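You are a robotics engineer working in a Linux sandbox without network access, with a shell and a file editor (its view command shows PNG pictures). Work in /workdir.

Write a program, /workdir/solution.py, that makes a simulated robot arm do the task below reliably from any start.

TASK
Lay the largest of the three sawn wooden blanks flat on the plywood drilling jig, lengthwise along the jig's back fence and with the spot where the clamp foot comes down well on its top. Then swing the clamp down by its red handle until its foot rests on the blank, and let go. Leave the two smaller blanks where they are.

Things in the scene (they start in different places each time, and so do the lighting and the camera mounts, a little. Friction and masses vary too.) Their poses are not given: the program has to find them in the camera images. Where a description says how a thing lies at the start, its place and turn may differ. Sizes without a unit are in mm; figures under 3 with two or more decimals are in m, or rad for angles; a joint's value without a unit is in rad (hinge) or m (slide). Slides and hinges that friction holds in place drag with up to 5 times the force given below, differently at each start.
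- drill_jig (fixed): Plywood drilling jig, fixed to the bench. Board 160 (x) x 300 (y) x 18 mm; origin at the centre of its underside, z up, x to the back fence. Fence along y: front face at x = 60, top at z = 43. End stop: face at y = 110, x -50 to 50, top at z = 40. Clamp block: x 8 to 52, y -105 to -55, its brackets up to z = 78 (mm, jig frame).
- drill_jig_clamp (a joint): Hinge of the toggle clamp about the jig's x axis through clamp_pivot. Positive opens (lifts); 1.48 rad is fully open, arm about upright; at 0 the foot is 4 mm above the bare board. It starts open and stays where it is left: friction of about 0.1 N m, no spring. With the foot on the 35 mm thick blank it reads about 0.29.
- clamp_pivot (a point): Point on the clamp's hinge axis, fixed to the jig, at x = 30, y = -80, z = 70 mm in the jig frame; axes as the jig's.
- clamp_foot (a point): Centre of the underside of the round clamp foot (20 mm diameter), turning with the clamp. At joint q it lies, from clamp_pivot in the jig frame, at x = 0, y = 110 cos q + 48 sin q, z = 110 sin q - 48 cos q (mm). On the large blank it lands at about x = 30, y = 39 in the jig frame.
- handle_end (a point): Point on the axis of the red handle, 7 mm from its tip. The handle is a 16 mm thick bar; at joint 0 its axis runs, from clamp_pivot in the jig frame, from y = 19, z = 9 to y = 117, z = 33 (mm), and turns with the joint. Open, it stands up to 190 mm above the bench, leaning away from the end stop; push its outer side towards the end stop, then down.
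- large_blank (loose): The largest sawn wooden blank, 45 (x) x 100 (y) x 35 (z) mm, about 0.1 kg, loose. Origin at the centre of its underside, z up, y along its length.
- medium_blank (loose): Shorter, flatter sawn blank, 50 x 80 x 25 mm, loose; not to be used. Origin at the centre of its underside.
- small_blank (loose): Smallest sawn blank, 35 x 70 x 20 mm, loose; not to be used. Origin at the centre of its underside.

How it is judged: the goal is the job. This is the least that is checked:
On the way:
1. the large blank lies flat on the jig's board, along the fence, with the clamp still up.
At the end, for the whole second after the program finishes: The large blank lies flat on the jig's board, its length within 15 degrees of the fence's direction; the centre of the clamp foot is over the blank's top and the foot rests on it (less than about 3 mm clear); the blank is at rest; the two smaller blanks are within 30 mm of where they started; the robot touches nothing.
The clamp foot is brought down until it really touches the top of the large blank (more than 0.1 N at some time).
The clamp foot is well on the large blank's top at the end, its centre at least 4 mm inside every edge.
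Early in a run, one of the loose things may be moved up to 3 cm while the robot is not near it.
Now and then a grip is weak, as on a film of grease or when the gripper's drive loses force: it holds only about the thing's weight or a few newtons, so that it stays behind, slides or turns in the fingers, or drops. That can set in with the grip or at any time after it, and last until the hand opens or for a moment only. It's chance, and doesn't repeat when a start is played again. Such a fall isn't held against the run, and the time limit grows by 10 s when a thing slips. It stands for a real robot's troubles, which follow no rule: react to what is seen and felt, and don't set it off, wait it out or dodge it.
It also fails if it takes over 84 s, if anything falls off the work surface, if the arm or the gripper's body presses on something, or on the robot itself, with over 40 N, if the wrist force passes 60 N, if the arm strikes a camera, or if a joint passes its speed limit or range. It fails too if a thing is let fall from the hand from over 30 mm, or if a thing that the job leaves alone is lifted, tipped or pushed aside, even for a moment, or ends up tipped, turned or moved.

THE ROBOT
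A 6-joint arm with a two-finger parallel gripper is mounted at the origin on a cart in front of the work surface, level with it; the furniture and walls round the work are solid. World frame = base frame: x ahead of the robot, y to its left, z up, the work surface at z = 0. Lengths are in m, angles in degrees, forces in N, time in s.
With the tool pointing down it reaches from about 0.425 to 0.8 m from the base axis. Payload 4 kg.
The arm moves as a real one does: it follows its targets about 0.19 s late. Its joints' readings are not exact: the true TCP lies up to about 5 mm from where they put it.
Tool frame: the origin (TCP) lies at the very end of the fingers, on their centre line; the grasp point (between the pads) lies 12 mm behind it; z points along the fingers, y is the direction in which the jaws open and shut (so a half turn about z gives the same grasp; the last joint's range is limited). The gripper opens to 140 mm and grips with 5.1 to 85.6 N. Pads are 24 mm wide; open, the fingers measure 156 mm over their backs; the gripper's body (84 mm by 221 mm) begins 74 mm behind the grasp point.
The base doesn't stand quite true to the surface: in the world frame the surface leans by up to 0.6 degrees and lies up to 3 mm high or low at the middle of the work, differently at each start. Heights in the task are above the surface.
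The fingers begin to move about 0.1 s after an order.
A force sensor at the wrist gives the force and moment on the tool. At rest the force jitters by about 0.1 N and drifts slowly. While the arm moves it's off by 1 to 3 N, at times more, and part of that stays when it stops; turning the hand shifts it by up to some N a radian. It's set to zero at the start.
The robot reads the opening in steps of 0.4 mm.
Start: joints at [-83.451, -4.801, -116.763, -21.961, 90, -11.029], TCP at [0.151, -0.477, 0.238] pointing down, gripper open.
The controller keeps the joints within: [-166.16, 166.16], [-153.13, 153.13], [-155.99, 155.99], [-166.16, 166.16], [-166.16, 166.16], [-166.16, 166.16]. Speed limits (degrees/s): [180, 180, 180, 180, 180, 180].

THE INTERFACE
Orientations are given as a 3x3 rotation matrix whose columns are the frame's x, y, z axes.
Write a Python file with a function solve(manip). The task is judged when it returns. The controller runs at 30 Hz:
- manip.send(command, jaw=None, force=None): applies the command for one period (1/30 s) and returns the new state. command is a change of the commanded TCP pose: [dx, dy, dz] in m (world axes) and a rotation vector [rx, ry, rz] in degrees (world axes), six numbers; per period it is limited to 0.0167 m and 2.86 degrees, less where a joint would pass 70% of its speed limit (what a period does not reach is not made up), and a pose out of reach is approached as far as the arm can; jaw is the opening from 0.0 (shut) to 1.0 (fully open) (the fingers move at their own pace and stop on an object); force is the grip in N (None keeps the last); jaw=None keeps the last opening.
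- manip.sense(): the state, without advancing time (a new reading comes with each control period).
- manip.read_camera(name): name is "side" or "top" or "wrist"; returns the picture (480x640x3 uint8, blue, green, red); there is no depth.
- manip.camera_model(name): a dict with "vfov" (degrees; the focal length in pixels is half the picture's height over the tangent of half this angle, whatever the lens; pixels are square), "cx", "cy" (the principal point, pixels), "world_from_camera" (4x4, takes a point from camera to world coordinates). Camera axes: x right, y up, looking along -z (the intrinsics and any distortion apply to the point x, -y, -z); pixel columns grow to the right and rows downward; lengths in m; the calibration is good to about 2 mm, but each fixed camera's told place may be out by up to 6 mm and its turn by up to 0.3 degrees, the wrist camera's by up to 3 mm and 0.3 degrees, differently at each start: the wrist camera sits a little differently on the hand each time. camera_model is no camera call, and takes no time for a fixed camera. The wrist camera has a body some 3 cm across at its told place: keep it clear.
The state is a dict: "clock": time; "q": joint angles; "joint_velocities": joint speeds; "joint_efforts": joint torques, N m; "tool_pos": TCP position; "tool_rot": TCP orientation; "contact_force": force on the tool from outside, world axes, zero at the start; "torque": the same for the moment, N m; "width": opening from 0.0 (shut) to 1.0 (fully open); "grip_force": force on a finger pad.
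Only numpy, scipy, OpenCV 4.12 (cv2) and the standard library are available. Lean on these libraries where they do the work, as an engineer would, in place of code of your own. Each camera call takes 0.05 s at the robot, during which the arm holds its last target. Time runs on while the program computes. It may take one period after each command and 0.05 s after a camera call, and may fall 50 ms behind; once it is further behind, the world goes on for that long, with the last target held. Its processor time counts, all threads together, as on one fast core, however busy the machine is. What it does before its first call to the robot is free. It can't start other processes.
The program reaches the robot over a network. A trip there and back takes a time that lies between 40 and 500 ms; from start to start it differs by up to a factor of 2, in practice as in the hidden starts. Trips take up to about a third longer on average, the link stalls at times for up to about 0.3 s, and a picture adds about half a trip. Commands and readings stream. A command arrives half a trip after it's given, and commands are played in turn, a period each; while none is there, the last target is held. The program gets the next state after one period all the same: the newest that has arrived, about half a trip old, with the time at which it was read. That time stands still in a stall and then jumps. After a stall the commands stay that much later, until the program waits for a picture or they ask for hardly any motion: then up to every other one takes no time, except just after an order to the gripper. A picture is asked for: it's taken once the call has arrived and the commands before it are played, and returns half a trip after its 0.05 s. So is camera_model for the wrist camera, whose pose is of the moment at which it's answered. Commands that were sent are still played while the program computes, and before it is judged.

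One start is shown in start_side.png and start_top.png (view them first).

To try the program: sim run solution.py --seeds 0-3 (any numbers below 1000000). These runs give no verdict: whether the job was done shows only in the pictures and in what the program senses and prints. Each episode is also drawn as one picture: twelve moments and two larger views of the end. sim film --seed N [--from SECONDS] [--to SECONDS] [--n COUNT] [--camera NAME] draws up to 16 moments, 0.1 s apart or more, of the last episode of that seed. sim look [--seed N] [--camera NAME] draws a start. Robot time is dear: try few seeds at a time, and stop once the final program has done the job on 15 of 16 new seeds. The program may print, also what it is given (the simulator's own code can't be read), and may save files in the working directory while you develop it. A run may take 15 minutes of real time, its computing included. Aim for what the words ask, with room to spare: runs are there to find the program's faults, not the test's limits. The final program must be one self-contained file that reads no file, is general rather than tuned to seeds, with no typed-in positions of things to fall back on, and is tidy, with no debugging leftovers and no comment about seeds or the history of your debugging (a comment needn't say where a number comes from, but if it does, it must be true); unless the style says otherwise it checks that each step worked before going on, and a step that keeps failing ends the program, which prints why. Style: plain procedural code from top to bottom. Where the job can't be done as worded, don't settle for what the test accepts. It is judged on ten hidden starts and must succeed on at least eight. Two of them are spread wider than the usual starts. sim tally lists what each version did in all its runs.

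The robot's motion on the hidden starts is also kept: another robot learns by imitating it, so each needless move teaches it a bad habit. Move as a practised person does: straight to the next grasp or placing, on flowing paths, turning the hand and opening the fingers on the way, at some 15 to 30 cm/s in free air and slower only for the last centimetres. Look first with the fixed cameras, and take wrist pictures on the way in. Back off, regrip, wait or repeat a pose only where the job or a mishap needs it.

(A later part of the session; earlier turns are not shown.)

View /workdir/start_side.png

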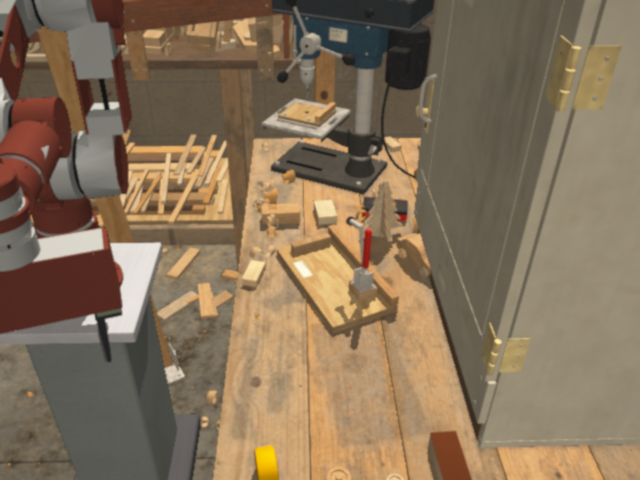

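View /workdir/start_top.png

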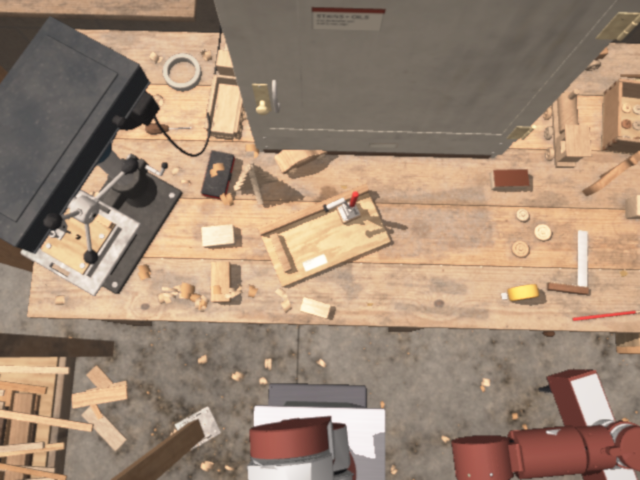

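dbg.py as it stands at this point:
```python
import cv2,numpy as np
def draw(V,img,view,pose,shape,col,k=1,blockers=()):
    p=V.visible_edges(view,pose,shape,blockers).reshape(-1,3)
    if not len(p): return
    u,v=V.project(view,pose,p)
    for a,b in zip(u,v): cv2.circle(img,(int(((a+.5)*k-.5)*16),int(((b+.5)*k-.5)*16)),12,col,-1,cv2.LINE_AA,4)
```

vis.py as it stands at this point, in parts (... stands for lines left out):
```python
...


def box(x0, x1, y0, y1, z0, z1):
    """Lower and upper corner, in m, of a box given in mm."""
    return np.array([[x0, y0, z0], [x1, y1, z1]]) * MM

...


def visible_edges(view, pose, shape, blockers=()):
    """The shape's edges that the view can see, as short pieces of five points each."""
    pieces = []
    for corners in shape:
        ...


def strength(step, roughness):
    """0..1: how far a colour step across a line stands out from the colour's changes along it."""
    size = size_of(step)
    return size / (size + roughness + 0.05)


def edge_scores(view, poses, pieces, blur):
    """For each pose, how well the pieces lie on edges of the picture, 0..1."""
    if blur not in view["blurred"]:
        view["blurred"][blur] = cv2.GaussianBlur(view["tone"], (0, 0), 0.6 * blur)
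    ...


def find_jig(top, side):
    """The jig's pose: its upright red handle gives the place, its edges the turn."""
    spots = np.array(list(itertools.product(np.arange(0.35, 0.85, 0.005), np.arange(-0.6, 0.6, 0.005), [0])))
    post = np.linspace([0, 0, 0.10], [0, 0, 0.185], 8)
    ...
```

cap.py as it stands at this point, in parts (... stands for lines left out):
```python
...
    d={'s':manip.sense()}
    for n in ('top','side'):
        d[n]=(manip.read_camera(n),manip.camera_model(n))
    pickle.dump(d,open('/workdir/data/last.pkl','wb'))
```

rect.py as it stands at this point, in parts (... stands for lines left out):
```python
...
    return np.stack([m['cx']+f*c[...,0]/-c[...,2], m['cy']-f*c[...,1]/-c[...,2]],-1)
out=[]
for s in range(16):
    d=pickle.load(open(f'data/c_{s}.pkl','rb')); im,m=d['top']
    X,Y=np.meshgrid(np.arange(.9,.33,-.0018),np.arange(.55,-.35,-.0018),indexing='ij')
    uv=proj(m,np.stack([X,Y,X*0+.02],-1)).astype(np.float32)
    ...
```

```bash
cd /workdir; cat > solution.py <<'E'
"""Lay the large blank along the drilling jig's fence and swing the toggle clamp down on it.

Things are found by fitting box models to the edges in the pictures: roughly with the fixed
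cameras, then closely with the wrist camera. Contacts are found with the wrist force sensor.

A pose is a 4x4 matrix. A hand target is (x, y, z, yaw, lean): the hand points down, turned by yaw
and leaning about the jaws' axis towards its camera. Units are m and rad unless stated.
"""
import itertools

import cv2
import numpy as np
from scipy.ndimage import convolve1d, distance_transform_edt, map_coordinates
from scipy.spatial.transform import Rotation

cv2.setNumThreads(1)
MM = 0.001
DEG = np.pi / 180
PERIOD = 1 / 30


def box(x0, x1, y0, y1, z0, z1):
    """Lower and upper corner, in m, of a box given in mm."""
    return np.array([[x0, y0, z0], [x1, y1, z1]]) * MM


# Shapes are lists of boxes. A blank's frame is at its centre.
LARGE = [box(-22.5, 22.5, -50, 50, -17.5, 17.5)]
LARGE_ON_EDGE = [box(-17.5, 17.5, -50, 50, -22.5, 22.5)]
MEDIUM = [box(-25, 25, -40, 40, -12.5, 12.5)]
SMALL = [box(-17.5, 17.5, -35, 35, -10, 10)]
BOARD = box(-80, 80, -150, 150, 0, 18)
JIG = [BOARD, box(60, 80, -150, 150, 18, 43), box(-50, 50, 110, 130, 18, 40)]
CLAMP_BLOCK = box(8, 52, -105, -55, 18, 78)
CLAMP = [box(-10, 10, 0, 122, -10, 44), box(-12, 12, 98, 122, -49, 0)]

# The clamp's hinge in the jig's frame, and points in the frame that turns with the clamp.
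PIVOT = np.array([30, -80, 70]) * MM
HANDLE = np.array([[0, 19, 9], [0, 117, 33]]) * MM
PUSH_SPOT = np.array([0, 95, 36]) * MM
FOOT = np.array([0, 110, -48]) * MM
CLAMP_OPEN, CLAMP_SHUT = 1.48, 0.29

START = np.array([0.151, -0.477, 0.238, -72.42 * DEG, 0])
WRIST_OFFSET = 0.095      # of the TCP from the arm's plane
WRIST_RANGE = 160 * DEG
FULL_OPENING = 0.140
FINGER = 9 * MM           # thickness near the tip
GRIP = 20                 # N
FAST, MODERATE, SLOW, CREEP = 0.28, 0.16, 0.07, 0.012
TURN_RATE = 75 * DEG
HOVER = 0.10              # height over a grasp or a placing from which the wrist camera looks
FENCE_GAP = 12.5 * MM     # room for a finger between the blank and the fence
GOOD_FIT = 0.52
TRIES = 5

# The map of the work area: its corner, cell size and number of cells along x and y.
MAP_CORNER, MAP_CELL, MAP_SIZE = np.array([0.39, -0.65]), 0.003, (180, 440)


# ---------------------------------------------------------------- geometry

def frame(position=(0, 0, 0), turn=(0, 0, 0)):
    """Pose from a position and a rotation vector (or a stack of each)."""
    position = np.asarray(position, float)
    pose = np.tile(np.eye(4), position.shape[:-1] + (1, 1))
    pose[..., :3, :3] = Rotation.from_rotvec(turn).as_matrix()
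    pose[..., :3, 3] = position
    return pose


def apply(pose, points):
    return np.asarray(points) @ pose[:3, :3].T + pose[:3, 3]


def inv(pose):
    return np.linalg.inv(pose)


def yaw_of(pose):
    return np.arctan2(pose[1, 0], pose[0, 0])


def tilt_of(pose):
    return np.arccos(min(1, pose[2, 2]))


def level(pose, z):
    """The pose with its tilt taken out, at height z."""
    return frame([*pose[:2, 3], z], [0, 0, yaw_of(pose)])


def wrap(angle, period=2 * np.pi):
    return (angle + period / 2) % period - period / 2


def ramp(value, zero_at, one_at):
    return np.clip((value - zero_at) / (one_at - zero_at), 0, 1)


def outside(points, half_size):
    """Distance in x and y of points from a rectangle about the origin."""
    return np.linalg.norm(np.maximum(abs(points[..., :2]) - half_size[:2], 0), axis=-1)


def best(scored):
    return max(scored, key=lambda item: item[0])


def clamp_pose(jig, angle):
    return jig @ frame(PIVOT, [angle, 0, 0])


def hand_pose(target):
    pose = frame(target[:3])
    pose[:3, :3] = Rotation.from_euler("xyz", [np.pi, target[4], target[3]]).as_matrix()
    return pose


def arm_heading(position):
    """The first joint's angle with the TCP at a position, which is the yaw with the last joint at 0."""
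    return np.arctan2(position[1], position[0]) - np.arcsin(WRIST_OFFSET / np.hypot(*position[:2]))


def hand_target(pose):
    """The hand target nearest to a tool pose."""
    heading = arm_heading(pose[:3, 3])
    return np.array([*pose[:3, 3], heading + wrap(yaw_of(pose) - heading), -np.arcsin(pose[2, 0])])


def raised(target, height):
    return target + [0, 0, height, 0, 0]


def tool_pose(state):
    pose = frame(state["tool_pos"])
    pose[:3, :3] = state["tool_rot"]
    return pose


# ----------------------------------------------------------- model fitting

def make_view(picture, model, camera_pose, shaded=False):
    """A picture's projection, its log brightness and colour, and layers (0..1) for the colours sought."""
    focal = picture.shape[0] / 2 / np.tan(model["vfov"] * DEG / 2)
    lens = np.array([[focal, 0, -model["cx"]], [0, -focal, -model["cy"]], [0, 0, -1]])
    mix = np.float32([[0.2, 0.5, 0.3], [-2, 1, 1], [0, -2, 2]])
    tone = cv2.transform(np.log(picture.astype(np.float32) + 20), mix)
    few = tone[::4, ::4]
    wood = np.median(few[few[..., 1] > 0.35], axis=0)
    light, warmth, redness = tone[..., 0] - wood[0], tone[..., 1] - wood[1], tone[..., 2]
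    bright = ramp(light, -1.6, -1.0) if shaded else ramp(light, -0.9, 0.05)
    return {"matrix": lens @ inv(camera_pose)[:3], "eye": camera_pose[:3, 3], "blockers": [],
            "tone": tone, "blurred": {},
            "tan": bright * ramp(abs(warmth - 0.11), 0.25 if shaded else 0.19, 0.08) * ramp(redness, 0.8, 0.6),
            "pale": bright * ramp(warmth, 0, -0.1),
            "red": ramp(redness, 0.8, 1.2),
            "dark": ramp(light, -0.2, -0.35),
            "dull": ramp(light, -0.1, -0.2) * ramp(warmth, 0.02, -0.04)}


def project(view, poses, points):
    """Pixel columns and rows of points given in the frame of a pose (or of each in a stack)."""
    matrix = (view["matrix"] @ poses).astype(np.float32)
    pixels = matrix[..., :3] @ np.float32(points).T + matrix[..., 3:]
    return pixels[..., 0, :] / pixels[..., 2, :], pixels[..., 1, :] / pixels[..., 2, :]


def rectify(view, layer, plane, cell, size):
    """A layer on a grid in the plane of a pose: columns along its x axis, rows along its y axis."""
    grid = np.array([[cell, 0, 0], [0, cell, 0], [0, 0, 0], [0, 0, 1]])
    return cv2.warpPerspective(view[layer], view["matrix"] @ plane @ grid, size, None,
                               cv2.INTER_LINEAR | cv2.WARP_INVERSE_MAP, cv2.BORDER_REPLICATE)


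def on_map(view, layer, z):
    return rectify(view, layer, frame([*MAP_CORNER, z]), MAP_CELL, MAP_SIZE)


def colour_share(view, layer, pose, points):
    return float(cv2.remap(view[layer], *project(view, pose[None], points), cv2.INTER_LINEAR).mean())


def top_points(corners, spacing=0.006):
    """A grid of points over a box's top."""
    xs, ys = (np.linspace(low, high, round((high - low) / spacing) + 1) for low, high in corners.T[:2])
    return np.array(list(itertools.product(xs, ys, corners[1, 2:])))


def in_sight(view, pose, points, blockers):
    """Which of the points, given in a pose's frame, are in the picture and behind no (pose, shape)."""
    u, v = project(view, pose, points)
    height, width = view["tone"].shape[:2]
    seen = (u > 4) & (u < width - 5) & (v > 4) & (v < height - 5)
    for place, shape in [*blockers, *view["blockers"]]:
        eye, ends = apply(inv(place), view["eye"]), apply(inv(place) @ pose, points)
        for low, high in shape:
            cuts = (np.array([low + 0.2 * MM, high - 0.2 * MM])[:, None] - eye) / (ends - eye + 1e-12)
            enter, leave = cuts.min(0).max(1), cuts.max(0).min(1)
            seen &= ~((enter < leave) & (enter < 1) & (leave > 0))
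    return seen


def visible_edges(view, pose, shape, blockers=()):
    """The shape's edges that the view can see, as short pieces of five points each."""
    edges = []
    for corners in shape:
        for axis, i, j in itertools.product(range(3), (0, 1), (0, 1)):
            low, high = corners[:, axis]
            count = 5 * max(1, round((high - low) / 0.022))
            points = np.empty((count, 3))
            points[:, axis] = low + (high - low) * (np.arange(count) + 0.5) / count
            points[:, axis - 1], points[:, axis - 2] = corners[i, axis - 1], corners[j, axis - 2]
            edges.append(points)
    points = np.vstack(edges)
    seen = in_sight(view, pose, points, [(pose, shape), *blockers])
    return points.reshape(-1, 5, 3)[seen.reshape(-1, 5).all(1)]


def size_of(step):
    return np.sqrt(cv2.transform(step * step, np.ones((1, 3))))


def strength(step, roughness):
    """0..1: how far a colour step across a line stands out from the colour's changes along it."""
    size = size_of(step)
    return size / (size + roughness + 0.05)


def edge_scores(view, poses, pieces, blur):
    """For each pose, how well the pieces lie on edges of the picture, 0..1."""
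    if blur not in view["blurred"]:
        view["blurred"][blur] = cv2.GaussianBlur(view["tone"], (0, 0), 0.6 * blur)
    u, v = project(view, poses, pieces.reshape(-1, 3))
    du, dv = u[:, 4::5] - u[:, ::5], v[:, 4::5] - v[:, ::5]
    length = np.hypot(du, dv) + 1e-3
    du, dv = np.repeat(du / length * blur, 5, 1), np.repeat(dv / length * blur, 5, 1)
    left, right, ahead, behind = (
        cv2.remap(view["blurred"][blur], u + a, v + b, cv2.INTER_LINEAR, None, cv2.BORDER_REPLICATE)
        for a, b in ((dv, -du), (-dv, du), (du, dv), (-du, -dv)))
    step, roughness = (cv2.resize(values, length.shape[::-1], interpolation=cv2.INTER_AREA)
                       for values in (left - right, size_of(ahead - behind)))
    return (strength(step, roughness) * length).sum(1) / length.sum(1)


def fit_edges(view, pose, pieces, spread, blurs, tries=120):
    """Best (score, pose) near a pose, by a random search that narrows with each blur (in pixels).

    spread: how far to search along and about the pose's axes, in mm and degrees."""
    if len(pieces) < 4:
        return 0.0, pose
    random = np.random.default_rng(0)
    winner, shifts = np.zeros(6), random.normal(size=(tries, 6)) * spread * np.repeat([MM, DEG], 3)
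    for blur in blurs:
        shifts[0] = winner
        scores = edge_scores(view, pose @ frame(shifts[:, :3], shifts[:, 3:]), pieces, blur)
        elite = shifts[np.argsort(-scores)[:tries // 10]]
        winner = elite[0]
        shifts = winner + random.normal(size=(tries, len(elite))) @ (elite - elite.mean(0)) / np.sqrt(len(elite))
    return float(scores.max()), pose @ frame(winner[:3], winner[3:])


def fit(view, pose, shape, spread, blurs, tries=120, blockers=()):
    return fit_edges(view, pose, visible_edges(view, pose, shape, blockers), spread, blurs, tries)


def outline_guesses(view, shape, layer, centre, reach, cell, count):
    """Level poses, within reach of a centre, at which the picture shows the outline of a blank's top."""
    half_size = shape[0][1]
    half = round((reach + half_size[1]) / cell)
    a, b = np.round(half_size[:2] / cell).astype(int)
    run = round(0.011 / cell) * 2 + 1
    near = np.hypot(*np.ogrid[-half:half, -half:half]) * cell < reach
    found = []
    for yaw in np.arange(0, 90, 5) * DEG:
        plane = frame(centre, [0, 0, yaw]) @ frame([-half * cell, -half * cell, half_size[2]])
        flat, colour = (rectify(view, name, plane, cell, (2 * half, 2 * half)) for name in ("tone", layer))
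        step_x, step_y = cv2.Sobel(flat, -1, 1, 0, ksize=1), cv2.Sobel(flat, -1, 0, 1, ksize=1)
        edge_x = strength(cv2.blur(step_x, (1, run)), cv2.blur(size_of(step_y), (1, run)))
        edge_y = strength(cv2.blur(step_y, (run, 1)), cv2.blur(size_of(step_x), (run, 1)))
        for w, h, turn in ((a, b, 0), (b, a, np.pi / 2)):
            sides, ends = cv2.blur(edge_x, (1, 2 * h + 1)), cv2.blur(edge_y, (2 * w + 1, 1))
            score = np.roll(sides, w, 1) * np.roll(sides, -w, 1) * np.roll(ends, h, 0) * np.roll(ends, -h, 0)
            score *= near * cv2.blur(colour, (2 * w - 1, 2 * h - 1)) ** 2
            rows, cols = np.nonzero((score == cv2.dilate(score, np.ones((7, 7)))) & (score > 0))
            for k in np.argsort(-score[rows, cols])[:count]:
                found.append((score[rows[k], cols[k]], apply(plane, [cols[k] * cell, rows[k] * cell, 0]), yaw + turn))
    kept = []
    for _, spot, yaw in sorted(found, key=lambda item: -item[0]):
        if all(np.linalg.norm(spot - s) > 4 * cell or abs(wrap(yaw - y, np.pi)) > 0.25 for s, y in kept):
            kept.append((spot, yaw))
        if len(kept) == count:
            break
    return [frame(spot, [0, 0, yaw]) for spot, yaw in kept]


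def top_colour(view, pose, shape, layer):
    """Share of the visible part of a blank's top that has a layer's colour."""
    points = top_points(shape[0]) * [0.7, 0.85, 1]
    points = points[in_sight(view, pose, points, [])]
    return colour_share(view, layer, pose, points) if len(points) else 0.0


# ------------------------------------------------------- the fixed cameras

def fixed_views(manip):
    models = {name: manip.camera_model(name) for name in ("top", "side")}
    return [make_view(manip.read_camera(name), model, model["world_from_camera"]) for name, model in models.items()]


def find_jig(top, side):
    """The jig's pose: its upright red handle gives the place, its edges the turn."""
    above, beside = (np.mean([on_map(view, "red", z) for z in np.linspace(0.10, 0.185, 8)], 0) for view in (top, side))
    _, redness, _, cell = cv2.minMaxLoc(above * (0.3 + cv2.dilate(beside, np.ones((5, 5)))))
    spot = [*(MAP_CORNER + MAP_CELL * np.array(cell)), 0]
    handle = apply(clamp_pose(frame(), CLAMP_OPEN), HANDLE.mean(0)) * [1, 1, 0]
    rough = [fit(top, frame(spot, [0, 0, yaw]) @ frame(-handle), JIG, (6, 6, 0, 0, 0, 2), (2, 2), 40)
             for yaw in np.arange(-90, 90, 6) * DEG]
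    rough.sort(key=lambda item: -item[0])
    score, jig = best(fit(top, guess, JIG, (4, 4, 0, 0, 0, 2), (2, 1, 1), 80) for _, guess in rough[:3])
    if redness < 0.15 or score < 0.45:
        raise RuntimeError("the fixed cameras do not show the jig")
    return jig


def surface_under(position, jig):
    """Height of the bench, or of the jig's board, under a position."""
    return jig[2, 3] + BOARD[1, 2] if outside(apply(inv(jig), position), BOARD[1]) == 0 else 0.0


def find_blank(top, side, shape, layer, jig, on_jig=False, ruled_out=()):
    """The likeliest pose of a blank in the work area, or None."""
    middle = [0.55, 0, shape[0][1, 2]]
    scored = [(0.0, None)]
    for guess in outline_guesses(top, shape, layer, middle, 0.52, 0.0025, 20 if layer == "tan" else 10):
        spot = guess[:3, 3]
        surface = surface_under(spot, jig)
        if not 0.36 < np.hypot(*spot[:2]) < 0.8 or (surface and not on_jig):
            continue
        if any(np.linalg.norm(spot - other) < 0.03 for other in ruled_out):
            continue
        above, pose = fit(top, level(guess, spot[2] + surface), shape, (2, 2, 0, 0, 0, 2), (1, 1), 60)
        beside, _ = fit(side, pose, shape, (8, 9, 0, 0, 0, 0), (2, 1, 1), 100)
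        scored.append(((above + beside) * np.sqrt(top_colour(top, pose, shape, layer)), pose))
    return best(scored)[1]


def map_tall_things(top, side, jig):
    """Map of the distance to whatever is tall enough to meet the gripper's body; negative inside it."""
    # Broad dark areas are machines and furniture, whose upper parts may overhang a little.
    broad = cv2.morphologyEx(np.uint8(on_map(top, "dark", 0.03) > 0.9), cv2.MORPH_OPEN, np.ones((5, 5)))
    _, labels, stats, _ = cv2.connectedComponentsWithStats(broad)
    broad &= stats[labels, cv2.CC_STAT_AREA] * MAP_CELL ** 2 > 0.02
    broad &= on_map(side, "dull", 0.04) > 0.5
    tall = cv2.dilate(broad, cv2.getStructuringElement(cv2.MORPH_ELLIPSE, (7, 7)))
    # Smaller things count if both cameras see them all the way up to the body's height.
    standing = np.all([(on_map(top, "dark", z) > 0.3) & (on_map(side, "dull", z) > 0.3) for z in (0.06, 0.08, 0.10)], 0)
    tall |= cv2.morphologyEx(np.uint8(standing), cv2.MORPH_OPEN, np.ones((3, 3)))
    ends = apply(clamp_pose(jig, CLAMP_OPEN), [HANDLE[1], FOOT])[:, :2]
    cv2.line(tall, *np.round((ends - MAP_CORNER) / MAP_CELL).astype(int).tolist(), 1, 3)
    return (distance_transform_edt(tall == 0) - distance_transform_edt(tall)) * MAP_CELL


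def survey(manip):
    """The scene (jig, smaller blanks, tall things) and the large blank's pose, from the fixed cameras."""
    top, side = fixed_views(manip)
    jig = find_jig(top, side)
    others = [(find_blank(top, side, shape, "pale", jig), shape) for shape in (MEDIUM, SMALL)]
    scene = {"jig": jig, "others": [other for other in others if other[0] is not None],
             "room": map_tall_things(top, side, jig)}
    return scene, find_blank(top, side, LARGE, "tan", jig)


# -------------------------------------------------------- the wrist camera

def wrist_view(arm, scene, clamp_angle=CLAMP_OPEN):
    """Let the arm catch up with its target and take a wrist picture."""
    hold(arm, 7)
    picture = arm["manip"].read_camera("wrist")
    state = arm["manip"].sense()
    tool, half = tool_pose(state), opening(state) / 2 / MM
    if not arm["calibrated"]:
        # The fingertips' outline shows how the camera really sits on the hand.
        corners = np.array([[12, half + 6, 0], [12, half, 0], [-12, half, 0], [-12, half, -35]]) * MM
        pieces = np.array([np.linspace(a, b, 7)[1:-1] * [1, side, 1]
                           for side in (1, -1) for a, b in zip(corners, corners[1:])])
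        view = make_view(picture, arm["lens"], arm["mount"])
        _, error = fit_edges(view, frame(), pieces, (1.5, 1.5, 0, 0, 0, 0), (3, 2, 1, 1))
        if np.linalg.norm(error[:3, 3]) < 6 * MM:
            arm.update(mount=inv(error) @ arm["mount"], calibrated=True)
    view = make_view(picture, arm["lens"], tool @ arm["mount"], shaded=True)
    hand = [box(-13, 13, half - 0.5, half + 14, -80, 1), box(-13, 13, -half - 14, -half + 0.5, -80, 1),
            box(-42, 16, -111, 111, -160, -76)]
    view["blockers"] = [(tool, hand), (scene["jig"], [CLAMP_BLOCK]), (clamp_pose(scene["jig"], clamp_angle), CLAMP)]
    view["tool"] = tool
    return view


def spot_blank(view, guess, shape, layer, reach, tilt=0):
    """(score, pose) of the blank within reach of a guess in a wrist view; tilt: degrees to search."""
    scored = []
    for start in [guess, *outline_guesses(view, shape, layer, guess[:3, 3], reach, 0.00125, 5)]:
        _, pose = fit(view, start, shape, (2, 2, 1 + tilt, tilt, tilt, 2), (4, 3, 2), 80 + 25 * tilt)
        score, pose = fit(view, pose, shape, (0.6, 0.6, 1.5, tilt / 3, tilt / 3, 0.6), (2, 2, 2), 80 + 10 * tilt)
        scored.append((score * ramp(top_colour(view, pose, shape, layer), -0.3, 0.5), pose))
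    return best(scored)


def spot_large_blank(view, guess, jig, fallen):
    """(score, pose, shape) of the large blank. After a fall it may lean on something or lie on edge."""
    if not fallen:
        return *spot_blank(view, guess, LARGE, "tan", 0.05), LARGE
    scored = []
    for shape, tilt, doubt in ((LARGE, 0, 0), (LARGE, 8, 0.03), (LARGE_ON_EDGE, 0, 0.02)):
        start = level(guess, surface_under(guess[:3, 3], jig) + shape[0][1, 2])
        score, pose = spot_blank(view, start, shape, "tan", 0.08, tilt)
        scored.append((score - doubt, pose, shape))
    return best(scored)


def update_neighbours(view, scene, blank):
    """Look again at those smaller blanks that lie near the large one."""
    for k, (pose, shape) in enumerate(scene["others"]):
        if np.linalg.norm(pose[:3, 3] - blank[:3, 3]) < 0.14:
            score, pose = spot_blank(view, pose, shape, "pale", 0.045)
            if score > GOOD_FIT + 0.08:
                scene["others"][k] = pose, shape


def refit_jig(view, jig, blank):
    """The jig's pose from a wrist view in which the large blank hides a part of it."""
    blockers = [(blank, [LARGE[0] * 1.1])]
    rough = (fit(view, jig @ frame([x * MM, 0, 0]), JIG, (4, 7, 2, 0, 0, 1), (5, 4, 3, 2), 150, blockers)[1]
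             for x in (-7, 0, 7))
    score, jig = best(fit(view, pose, JIG, (1, 1, 2, 0, 0, 0.3), (2, 2, 1, 1), 100, blockers) for pose in rough)
    if score < 0.45:
        raise RuntimeError("the wrist camera does not show the jig where the fixed cameras did")
    return jig


def refit_blank(view, pose):
    """(score, pose) of the large blank, which is either as expected or has slid or turned in the fingers."""
    near = fit(view, pose, LARGE, (1, 1.5, 1.5, 0, 0, 1), (3, 2, 2))
    score, far = fit(view, pose, LARGE, (1, 8, 8, 10, 0, 1), (6, 5, 4, 3, 2, 2, 2), 300)
    return best([near, (score - 0.05, far)])


def lies_in_place(blank, jig):
    """Whether the blank lies flat on the board, along the fence, with the foot's spot well on its top."""
    on_jig = inv(jig) @ blank
    foot = apply(inv(blank) @ clamp_pose(jig, CLAMP_SHUT), FOOT)
    return (tilt_of(on_jig) < 7 * DEG and abs(wrap(yaw_of(on_jig), np.pi)) < 6 * DEG
            and all(abs(foot) < np.array([11, 30, 7]) * MM))


# ---------------------------------------------------------------- planning

def room_at(scene, points):
    """Distance of world points from the tall things."""
    cells = (points[..., :2] - MAP_CORNER) / MAP_CELL
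    return map_coordinates(scene["room"], [cells[..., 1], cells[..., 0]], order=1, mode="nearest")


def low_obstacles(scene):
    """World points on top of the things that the fingers must keep off."""
    things = [*scene["others"], (scene["jig"], [*JIG, CLAMP_BLOCK])]
    return np.vstack([apply(pose, top_points(corners)) for pose, shape in things for corners in shape])


def hand_hull():
    """Points, in the tool frame, that span the gripper's body and the wrist camera."""
    levels = [box(-42, 42, -111, 111, -86, -86), box(-42, 42, -111, 111, -180, -180), box(70, 105, -8, 33, -180, -180)]
    return np.vstack([top_points(corners, 0.02) for corners in levels])


def crowding(scene, tool, hull):
    """Penalty for a tool pose: 0 with room to spare, above 1 when too near a tall thing or a limit of the arm."""
    room = room_at(scene, apply(tool, hull)).min()
    wrist = apply(tool, [0, 0, -0.28])
    twist = abs(wrap(yaw_of(tool) - arm_heading(wrist)))
    return ((max(0, 0.018 - room) / 0.007) ** 2 + (max(0, 0.43 - np.hypot(*wrist[:2])) / 0.03) ** 2
            + 100 * (twist > WRIST_RANGE - 5 * DEG))


def grasp_options(shape):
    """Ways to hold the blank: (tool pose in its frame, width, whether it can go onto the jig so, cost)."""
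    half_width, half_length, half_height = shape[0][1]
    flat = shape is LARGE
    tip = 12 * MM - half_height
    for side, lean in itertools.product((1, -1), (0, 15, 30, -15, -30)):
        if flat or abs(lean) == 30:
            ends = hand_pose([0, 0, tip + abs(lean) * 0.15 * MM, (1 - side) * np.pi / 2, lean * DEG])
            yield ends, 2 * half_length, False, 1 + abs(lean) / 100
        for shift, depth in itertools.product((0, 12, 24, -12, -24), (0, 15)):
            across = hand_pose([0, side * shift * MM, tip + (depth + abs(lean) * 0.1) * MM, side * np.pi / 2, lean * DEG])
            direct = flat and lean >= 0 and shift >= -12 and depth == 0
            detour = 0 if direct else 1 if flat else 3
            yield across, 2 * half_width, direct, detour + abs(lean) / 100 + abs(shift) / 150 + depth / 10


def plan_grasp(scene, blank, shape, hand):
    """The grasp that keeps the hand clear of everything and needs the least turning."""
    low, hull = low_obstacles(scene), hand_hull()
    low = low[np.linalg.norm(low - blank[:3, 3], axis=1) < 0.11]
    yaw_at_jig = yaw_of(scene["jig"]) + np.pi / 2
    scored = []
    for grip, width, direct, cost in grasp_options(shape):
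        target = hand_target(blank @ grip)
        cost += (abs(target[3] - hand[3]) + 1.5 * abs(target[3] - yaw_at_jig)) / 20
        body_risk = crowding(scene, hand_pose(target), hull)
        around = apply(inv(frame(target[:3], [0, 0, target[3]])), low[low[:, 2] > target[2] - 2 * MM])
        for slack in (10 * MM, 5 * MM):
            fingers = np.array([0.012 + 0.025 * abs(target[4]), width / 2 + slack + FINGER])
            risk = body_risk + (max(0, 0.008 - outside(around, fingers).min(initial=1)) / 0.004) ** 3
            scored.append((10 * slack - cost - risk,
                           {"target": target, "width": width, "opening": width + 2 * slack, "direct": direct, "risk": risk}))
    return best(scored)[1]


def free_spot(scene, target):
    """The hand target, shifted to the nearest place on the bench with room all round for another grasp."""
    steps = np.arange(-0.3, 0.3, 0.015)
    spots = target[:2] + np.array(list(itertools.product(steps, steps)))
    radius = np.hypot(*spots.T)
    spots = spots[(spots[:, 0] > MAP_CORNER[0] + 0.04) & (radius > 0.46) & (radius < 0.72) & (room_at(scene, spots) > 0.145)]
    low, hull = low_obstacles(scene)[:, :2], hand_hull()
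    for spot in spots[np.argsort(np.linalg.norm(spots - target[:2], axis=1))]:
        shifted = np.array([*spot, *target[2:]])
        if np.linalg.norm(low - spot, axis=1).min() > 0.085 and crowding(scene, hand_pose(shifted), hull) < 0.2:
            return shifted
    raise RuntimeError("there is no free place on the bench to change the grip on the blank")


# ------------------------------------------------------------------ motion

def opening(state):
    return state["width"] * FULL_OPENING


def send(arm, target):
    """Command a hand target, and the current opening, for one period."""
    target = np.array(target)
    heading = arm_heading(target)
    target[3] = np.clip(target[3], heading - WRIST_RANGE, heading + WRIST_RANGE)
    old, new = hand_pose(arm["target"]), hand_pose(target)
    turn = Rotation.from_matrix(new[:3, :3] @ old[:3, :3].T).as_rotvec(degrees=True)
    jaw = arm.pop("opening", None)
    arm["target"] = target
    grip = {} if jaw is None else {"jaw": jaw / FULL_OPENING, "force": GRIP}
    return arm["manip"].send([*(new[:3, 3] - old[:3, 3]), *turn], **grip)


def hold(arm, periods):
    for _ in range(periods):
        send(arm, arm["target"])


def move(arm, legs, stop=None, jaws=None, blend=0.4):
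    """Flow through (target, speed) legs, blended over some seconds. False if stop(state) cut it short.

    jaws: (opening, height): the fingers go to the opening once the hand is above the height."""
    points, times = [arm["target"]], [0.0]
    for target, speed in legs:
        change = target - points[-1]
        times.append(times[-1] + max(np.linalg.norm(change[:3]) / speed, np.linalg.norm(change[3:]) / TURN_RATE, 1e-6))
        points.append(target)
    half = round(blend / 2 / PERIOD)
    clock = np.arange(1 - half, np.ceil(times[-1] / PERIOD) + half + 1) * PERIOD
    path = np.array([np.interp(clock, times, values) for values in np.transpose(points)]).T
    window = np.hanning(2 * half + 3)[1:-1]
    for target in convolve1d(path, window / window.sum(), axis=0, mode="nearest"):
        step = target - arm["target"]
        state = send(arm, target)
        if jaws and state["tool_pos"][2] > jaws[1]:
            arm["opening"], jaws = jaws[0], None
        if stop and stop(state):
            for share in (0.8, 0.6, 0.4, 0.2):
                send(arm, arm["target"] + share * step)
            return False
    if jaws:
        arm["opening"] = jaws[0]
    return True


def route(start, goal, jig, turning=(0.15, 1.0)):
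    """Legs that lift a low hand, then swing round the base to the goal, over the clamp if that is in the way.

    turning: between which shares of the way the hand turns."""
    legs = []
    if start[2] < goal[2] - 0.04:
        legs = [(raised(start, 0.03), MODERATE), (raised(start, min(0.075, goal[2] - start[2])), FAST)]
        start = legs[-1][0]
    share = np.linspace(0, 1, 41)
    radius = np.interp(share, [0, 1], [np.hypot(*start[:2]), np.hypot(*goal[:2])])
    bearing = np.interp(share, [0, 1], [np.arctan2(start[1], start[0]), np.arctan2(goal[1], goal[0])])
    path = start + np.outer(ramp(share, *turning), goal - start)
    path[:, 0], path[:, 1] = radius * np.cos(bearing), radius * np.sin(bearing)
    clamp = apply(clamp_pose(jig, CLAMP_OPEN), (HANDLE[1] + FOOT) / 2)
    over = share[1:-1][np.linalg.norm(path[1:-1, :2] - clamp[:2], axis=1) < 0.1]
    crest = [(over[0], clamp[2] + 0.055), (over[-1], clamp[2] + 0.055)] if len(over) else [(0.5, max(start[2], goal[2]))]
    path[:, 2] = np.interp(share, *zip((0, start[2]), *crest, (1, goal[2])))
    return legs + [(target, FAST) for target in path[1:]]


def feel_along(arm, targets, direction, threshold):
    """Creep through the targets until the force against a direction has risen by the threshold."""
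    state = arm["manip"].sense()
    forces, stale = [], 0
    for target in [*targets, *[targets[-1]] * 10]:
        while True:
            # While the link stalls there is no force to go by, so the hand waits.
            previous, state = state, send(arm, target if stale < 3 else arm["target"])
            stale = stale + 1 if state["clock"] == previous["clock"] else 0
            if stale < 3:
                break
        forces.append(-state["contact_force"] @ direction)
        if len(forces) > 4 and min(forces[-2:]) - np.median(forces[:10]) > threshold:
            return True
    return False


def bumped(arm, limit):
    """A test for move: has the force on the hand changed by more than the limit?"""
    before = arm["manip"].sense()["contact_force"]
    return lambda state: np.linalg.norm(state["contact_force"] - before) > limit


def lost(width):
    """A test for move: have the fingers closed past the width of what they held?"""
    return lambda state: opening(state) < width - 6 * MM


# -------------------------------------------------------- steps of the job

def approach(arm, scene, grasp):
    """Go to the looking place over a grasp, turning the hand and setting the fingers on the way."""
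    legs = route(arm["target"], raised(grasp["target"], HOVER), scene["jig"], turning=(0, 0.8))
    move(arm, legs, jaws=(grasp["opening"], grasp["target"][2] + 0.04))


def take_hold(arm, grasp):
    """Go down and grip. True if the fingers hold something of the blank's width firmly."""
    target = grasp["target"]
    arm["opening"] = grasp["opening"]
    legs = [(raised(target, 0.055), MODERATE), (raised(target, 0.02), MODERATE), (target, SLOW)]
    if abs(target[3] - arm["target"][3]) > 20 * DEG:
        legs.insert(0, (raised(target, HOVER), FAST))
    if not move(arm, legs, stop=bumped(arm, 20)):
        return False
    hold(arm, 2)
    arm["opening"] = 0.0
    firm = 0
    for _ in range(40):
        state = send(arm, arm["target"])
        holding = state["grip_force"] > 0.6 * GRIP and abs(opening(state) - grasp["width"]) < 3 * MM
        firm = firm + 1 if holding else 0
        if firm == 2:
            return True
    arm["opening"] = grasp["opening"]
    hold(arm, 8)
    return False


def set_down(arm, legs, target, width, slack):
    """Follow the legs, lower the blank until it is felt to touch, and let go. False if it fell or never touched."""
    if not move(arm, [*legs, (raised(target, 0.025), MODERATE), (raised(target, 0.004), SLOW)], stop=lost(width)):
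        return False
    creep = [raised(target, height) for height in np.arange(0.004, -0.025, -CREEP * PERIOD)]
    touched = feel_along(arm, creep, np.array([0, 0, -1]), 2.5)
    state = arm["manip"].sense()
    arm["opening"] = width + 2 * slack
    for height in np.linspace(arm["target"][2], state["tool_pos"][2], 4)[1:]:
        send(arm, raised(target, height - target[2]))
    return touched and not lost(width)(state)


def lay_on_jig(arm, scene, held, width):
    """Carry the blank (held: its pose in the tool frame) to the jig and lay it down. True if it lies in place."""
    def placing(held):
        along = np.clip(0.045 + held[0, 3], 0.042, 0.053)
        centre = [JIG[1][0, 0] - FENCE_GAP - LARGE[0][1, 0], along, BOARD[1, 2] + LARGE[0][1, 2]]
        blank = scene["jig"] @ frame(centre, [0, 0, 0 if held[0, 1] > 0 else np.pi])
        target = hand_target(blank @ inv(held))
        # The camera stays on the end stop's side, and the hand must not lean towards the clamp.
        target[3:] = np.pi / 2 + wrap(target[3] - np.pi / 2), np.clip(target[4], 0, 35 * DEG)
        laid = hand_pose(target) @ held
        target[:3] += blank[:3, 3] - laid[:3, 3]
        return raised(target, abs(laid[2, :3]) @ LARGE[0][1] - LARGE[0][1, 2])

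    if not move(arm, route(arm["target"], raised(placing(held), HOVER - 0.01), scene["jig"]), stop=lost(width)):
        return False
    view = wrist_view(arm, scene)
    if lost(width)(arm["manip"].sense()):
        return False
    _, blank = refit_blank(view, view["tool"] @ held)
    held = between_pads(inv(view["tool"]) @ blank)
    scene["jig"] = refit_jig(view, scene["jig"], blank)
    target = placing(held)
    if not set_down(arm, [(raised(target, 0.05), MODERATE)], target, width, 2.5 * MM):
        return False
    view = wrist_view(arm, scene)
    laid = view["tool"] @ held
    score, blank = refit_blank(view, level(laid, surface_under(laid[:3, 3], scene["jig"]) + LARGE[0][1, 2]))
    scene["laid"] = blank
    return score > 0.4 and lies_in_place(blank, scene["jig"])


def between_pads(held):
    """A blank's pose in the tool frame, centred and squared as the pads on its sides force it to be."""
    length = held[:3, 1] * [1, 0, 1] / np.hypot(held[0, 1], held[2, 1])
    across = np.array([0, np.sign(held[1, 0]), 0])
    pose = frame(held[:3, 3] * [1, 0, 1])
    pose[:3, :3] = np.column_stack([across, length, np.cross(across, length)])
    return pose


def move_into_the_open(arm, scene, target, held, shape, width):
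    """Put the blank down on the bench under a hand target. True if it was felt to touch."""
    blank = hand_pose(target) @ held
    target = raised(target, abs(blank[2, :3]) @ shape[0][1] - blank[2, 3] + 2 * MM)
    touched = set_down(arm, route(arm["target"], raised(target, 0.07), scene["jig"]), target, width, 8 * MM)
    hold(arm, 5)
    return touched


def push_target(jig, angle):
    """The hand target at which the front edge of the fingertips meets the handle, with the clamp at an angle."""
    position = apply(clamp_pose(jig, angle), PUSH_SPOT) - 0.012 * jig[:3, 1]
    return np.array([*position, yaw_of(jig) + np.pi / 2, 0])


def swing_clamp(arm, scene):
    """Go over the handle, push it round until the foot is felt to land, and back off. True if it landed on the blank."""
    jig = scene["jig"]
    first = push_target(jig, CLAMP_OPEN)
    clear = raised(arm["target"], 0.04)
    legs = [(clear, MODERATE)]
    for y, z, speed in ((25, 185, FAST), (-10, 220, FAST), (-115, 220, FAST), (-145, 200, MODERATE), (-143, 168, MODERATE)):
        legs.append((np.array([*apply(jig, [PIVOT[0], y * MM, z * MM]), *first[3:]]), speed))
    nearly = CLAMP_SHUT + 0.06
    legs += [(push_target(jig, angle), 0.13 if angle > nearly + 0.2 else SLOW) for angle in np.linspace(CLAMP_OPEN, nearly, 24)]
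    landed = move(arm, legs, stop=bumped(arm, 20), jaws=(3 * MM, clear[2]))
    inwards = -clamp_pose(jig, CLAMP_SHUT + 0.24)[:3, 2]
    if landed:
        angles = np.arange(nearly, CLAMP_SHUT - 0.14, -CREEP * PERIOD / np.linalg.norm(PUSH_SPOT))
        landed = feel_along(arm, [push_target(jig, angle) for angle in angles], inwards, 4.0)
    beyond = (arm["manip"].sense()["tool_pos"] - push_target(jig, CLAMP_SHUT)[:3]) @ inwards
    away = arm["target"] - [*(0.015 * inwards), 0, 0]
    move(arm, [(away, MODERATE), (raised(away, 0.04), MODERATE)], blend=0.2)
    return landed and abs(beyond) < 9 * MM


def handle_is_down(view, jig):
    """Whether a wrist view shows the handle's end where it is with the foot on the blank."""
    return colour_share(view, "red", clamp_pose(jig, CLAMP_SHUT), np.linspace(*HANDLE, 21)[15:19]) > 0.4


def put_blank_on_jig(arm, scene, blank):
    """Fetch the large blank and lay it in place, finding it again whenever it has slipped."""
    shape, fallen, ruled_out = LARGE, False, []
    for _ in range(TRIES):
        if blank is None:
            raise RuntimeError("the fixed cameras do not show the large blank")
        approach(arm, scene, plan_grasp(scene, blank, LARGE, arm["target"]))
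        view = wrist_view(arm, scene)
        score, seen, shape = spot_large_blank(view, blank, scene["jig"], fallen)
        if score < GOOD_FIT:
            print("The large blank is not under the hand; looking again with the fixed cameras.")
            ruled_out.append(blank[:3, 3])
            move(arm, route(arm["target"], START, scene["jig"]))
            blank = find_blank(*fixed_views(arm["manip"]), LARGE, "tan", scene["jig"], fallen, ruled_out)
            continue
        blank = seen
        update_neighbours(view, scene, blank)
        if surface_under(blank[:3, 3], scene["jig"]):
            scene["jig"] = refit_jig(view, scene["jig"], blank)
            if shape is LARGE and lies_in_place(blank, scene["jig"]):
                scene["laid"] = blank
                return

        grasp = plan_grasp(scene, blank, shape, arm["target"])
        if grasp["risk"] > 7:
            raise RuntimeError("the hand has no room to grasp the large blank")
        if not grasp["direct"]:
            # Leaning the other way as it is put down rolls a blank on edge over onto its face.
            aside = free_spot(scene, grasp["target"] * [1, 1, 1, 1, 1 if shape is LARGE else -1])
        if not take_hold(arm, grasp):
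            print("The grip on the large blank is not firm; trying again.")
            fallen = True
            continue
        held = inv(tool_pose(arm["manip"].sense())) @ blank
        if grasp["direct"]:
            if lay_on_jig(arm, scene, between_pads(held), grasp["width"]):
                return
            print("The large blank slipped or does not lie in place; fetching it again.")
            fallen = True
        else:
            print("The large blank cannot go onto the jig as it lies; moving it into the open first.")
            fallen = not move_into_the_open(arm, scene, aside, held, shape, grasp["width"]) or shape is not LARGE
        blank = tool_pose(arm["manip"].sense()) @ held
        blank = level(blank, surface_under(blank[:3, 3], scene["jig"]) + LARGE[0][1, 2])
    raise RuntimeError(f"the large blank is not in place after {TRIES} tries")


def close_clamp(arm, scene):
    """Swing the clamp down, and check by feel and by sight that it rests on the blank."""
    for _ in range(3):
        landed = swing_clamp(arm, scene)
        view = wrist_view(arm, scene, CLAMP_SHUT)
        if landed and handle_is_down(view, scene["jig"]):
            if not lies_in_place(fit(view, scene["laid"], LARGE, (3, 3, 0, 0, 0, 2), (4, 3, 2))[1], scene["jig"]):
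                raise RuntimeError("the large blank shifted under the clamp")
            return
        print("The clamp's foot is not down on the blank; swinging it again.")
        scene["jig"] = refit_jig(view, scene["jig"], scene["laid"])
    raise RuntimeError("the clamp does not come down on the blank")


def solve(manip):
    lens = manip.camera_model("wrist")
    arm = {"manip": manip, "target": START, "lens": lens, "calibrated": False,
           "mount": inv(tool_pose(manip.sense())) @ lens["world_from_camera"]}
    try:
        scene, blank = survey(manip)
        put_blank_on_jig(arm, scene, blank)
        close_clamp(arm, scene)
        print("Done: the large blank is clamped along the fence.")
    except RuntimeError as error:
        print(f"Stopped: {error}.")
E
cat > hook.py <<'E'

# ---- development harness
import pickle as _pk, time as _tm
_L={'pics':[],'log':[],'fits':[]}; _M=[None]
def _p(T): return '(%.1f %.1f %.1f yaw %.1f tilt %.1f)'%(*T[:3,3]*1e3,yaw_of(T)/DEG,tilt_of(T)/DEG)
def _w(name,f):
    o=globals()[name]
    def g(*a,**k):
        r=o(*a,**k); s=f(r,*a)
        if s: print('%5.1f'%_M[0].sense()['clock'],name,s)
        return r
    globals()[name]=g
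def _f(v,p,sh): _L['fits'].append((len(_L['pics'])-1,{k:v[k] for k in('matrix','eye','blockers','tool')},p,sh)); return ''
_w('survey',lambda r,m:'jig %s blank %s others %s'%(_p(r[0]['jig']),_p(r[1]),[_p(o[0]) for o in r[0]['others']]))
_w('spot_blank',lambda r,v,g,sh,l,*a:'%s %.2f %s'%(l,r[0],_p(r[1]))+_f(v,r[1],sh))
_w('refit_jig',lambda r,v,*a:_p(r)+' %.2f'%fit(v,r,JIG,(0,)*6,(1,),10,[(a[1],LARGE)])[0]+_f(v,r,JIG))
_w('refit_blank',lambda r,v,p:'%.2f rel %s'%(r[0],_p(inv(p)@r[1]))+_f(v,r[1],LARGE))
_w('lies_in_place',lambda r,b,j:'%s %s'%(r,_p(inv(j)@b)))
_w('plan_grasp',lambda r,s,b,*a:'off %s yaw %.0f lean %.0f open %.0f direct %s risk %.2f'%(np.round(apply(inv(b),r['target'][:3])*1e3),*r['target'][3:]/DEG,r['opening']*1e3,r['direct'],r['risk']))
_w('feel_along',lambda r,arm,t,d,th:'%s after %.1f mm (cmd %.1f)'%(r,(_M[0].sense()['tool_pos']-t[0][:3])@d*1e3,(arm['target'][:3]-t[0][:3])@d*1e3))
_w('fit_edges',lambda r,v,p,pc,sp,*a:'calib %.2f %s'%(r[0],_p(r[1])) if tuple(sp)==(1.5,1.5,0,0,0,0) else '')
_FAULT=None
class _Proxy:
    def __init__(s,m): s.m=m
    def sense(s): return s.m.sense()
    def camera_model(s,n): r=s.m.camera_model(n);_L[n]=r;return r
    def read_camera(s,n): r=s.m.read_camera(n);_L['pics'].append((n,r,s.m.sense()));return r
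    def send(s,c,**k):
        if _FAULT: k=_FAULT(s.m.sense(),k)
        r=s.m.send(c,**k);_L['log'].append((c,r));return r
_solve=solve
def solve(manip):
    _M[0]=manip
    try: _solve(_Proxy(manip))
    finally: _pk.dump(_L,open('/workdir/data/last.pkl','wb'))
E
cat > go.sh <<'E'
cat solution.py hook.py $EXTRA > dev.py
for s in "$@"; do rm -f data/last.pkl; sim run dev.py --seeds $s | grep -v '^1 run\|printed:'; [ -f data/last.pkl ] && mv data/last.pkl data/r_$s.pkl; done
python3 show.py "$@"
E
cat > show.py <<'E'
import sys,pickle,cv2,os,numpy as np,solution as V
from dbg import draw
a=[]
for s in sys.argv[1:]:
    if not os.path.exists(f'data/r_{s}.pkl'): continue
    L=pickle.load(open(f'data/r_{s}.pkl','rb'))
    for i,(n,im,st) in enumerate(L['pics']):
        if n!='wrist': continue
        im=im.copy();k=0
        for j,v,p,sh in L['fits']:
            if j==i: v['tone']=im;draw(V,im,v,p,sh,[(255,0,0),(255,0,255),(0,200,0),(0,0,255),(255,255,0)][k%5]);k+=1
        cv2.putText(im,'%s t=%.1f'%(s,st['clock']),(5,470),0,.8,(0,255,0),2);a.append(im[:,60:580])
    while len(a)%4: a.append(a[0]*0)
if a: cv2.imwrite('m.png',np.vstack([np.hstack(a[i:i+4]) for i in range(0,len(a),4)]))
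E
cat > t5.py <<'E'
import pickle,time,solution as V
from solution import *
class M:
    def __init__(s,d): s.d=d
    def camera_model(s,n): return s.d[n][1]
    def read_camera(s,n): return s.d[n][0]
out=[]
for s in range(16):
    d=pickle.load(open(f'data/c_{s}.pkl','rb'));t=time.process_time()
    sc,b=survey(M(d));t1=time.process_time();g=plan_grasp(sc,b,LARGE,START);t2=time.process_time()
    print(s,np.round(apply(inv(b),g['target'][:3])*1e3),np.round(g['target'][3:]/DEG),round(g['opening'],3),g['direct'],'%.2f t %.2f %.2f'%(g['risk'],t1-t,t2-t1))
    top,_=fixed_views(M(d));top['im']=d['top'][0];im=on_map(top,'im',.03).copy()
    im[sc['room']<=0]=im[sc['room']<=0]//2+np.uint8([0,0,120])
    def dots(P,c):
        for p in P: cv2.circle(im,tuple(np.round((p[:2]-MAP_CORNER)/MAP_CELL).astype(int).tolist()),0,c,-1)
    dots(low_obstacles(sc),(0,130,0));dots(apply(hand_pose(g['target']),hand_hull()),(255,0,0))
    if not g['direct']: dots(apply(hand_pose(free_spot(sc,g['target']))@inv(hand_pose(g['target']))@b,top_points(LARGE[0],.003)),(255,0,255))
    out.append(cv2.resize(im.transpose(1,0,2)[::-1,::-1][:,20:350],None,fx=1.5,fy=1.5))
cv2.imwrite('m.png',np.vstack([np.hstack(out[i:i+4]) for i in range(0,16,4)]))
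E
OMP_NUM_THREADS=1 python3 t5.py
```

View /workdir/m.png

```text
0 [ 0.  0. -3.] [ 55. -15.] 0.12 False 0.00 t 1.28 0.02
1 [ 0.  0. -6.] [83. -0.] 0.065 True 0.00 t 1.32 0.02
2 [ 0. -0. -3.] [ 38. -15.] 0.12 False 0.00 t 1.30 0.02
3 [-0. -0. -6.] [29. -0.] 0.065 True 0.00 t 1.30 0.02
4 [-0. -0. -6.] [61. -0.] 0.065 True 0.00 t 1.33 0.02
5 [ 0.  0. -6.] [114.  -0.] 0.065 True 0.00 t 1.42 0.03
6 [-0.  0. -6.] [25. -0.] 0.065 True 0.00 t 1.13 0.02
7 [  0. -24.  -3.] [-69.  30.] 0.065 True 0.00 t 1.06 0.02
8 [ 0.  0. -6.] [83. -0.] 0.065 True 0.00 t 1.27 0.02
9 [ 0.  0. -4.] [-101.   15.] 0.065 True 0.00 t 1.03 0.02
10 [ 0.  0. -6.] [-27.  -0.] 0.065 True 0.00 t 0.91 0.02
11 [-0.  0. -6.] [31. -0.] 0.065 True 0.00 t 0.93 0.01
12 [  0. -12.  -6.] [96. -0.] 0.065 True 0.00 t 0.89 0.02
13 [ 0.  0. -6.] [64. -0.] 0.065 True 0.00 t 0.89 0.02
14 [ 0.  0. -6.] [-20.  -0.] 0.065 True 0.00 t 0.97 0.01
15 [-0.  0. -6.] [-5. -0.] 0.065 True 0.01 t 1.32 0.02
```

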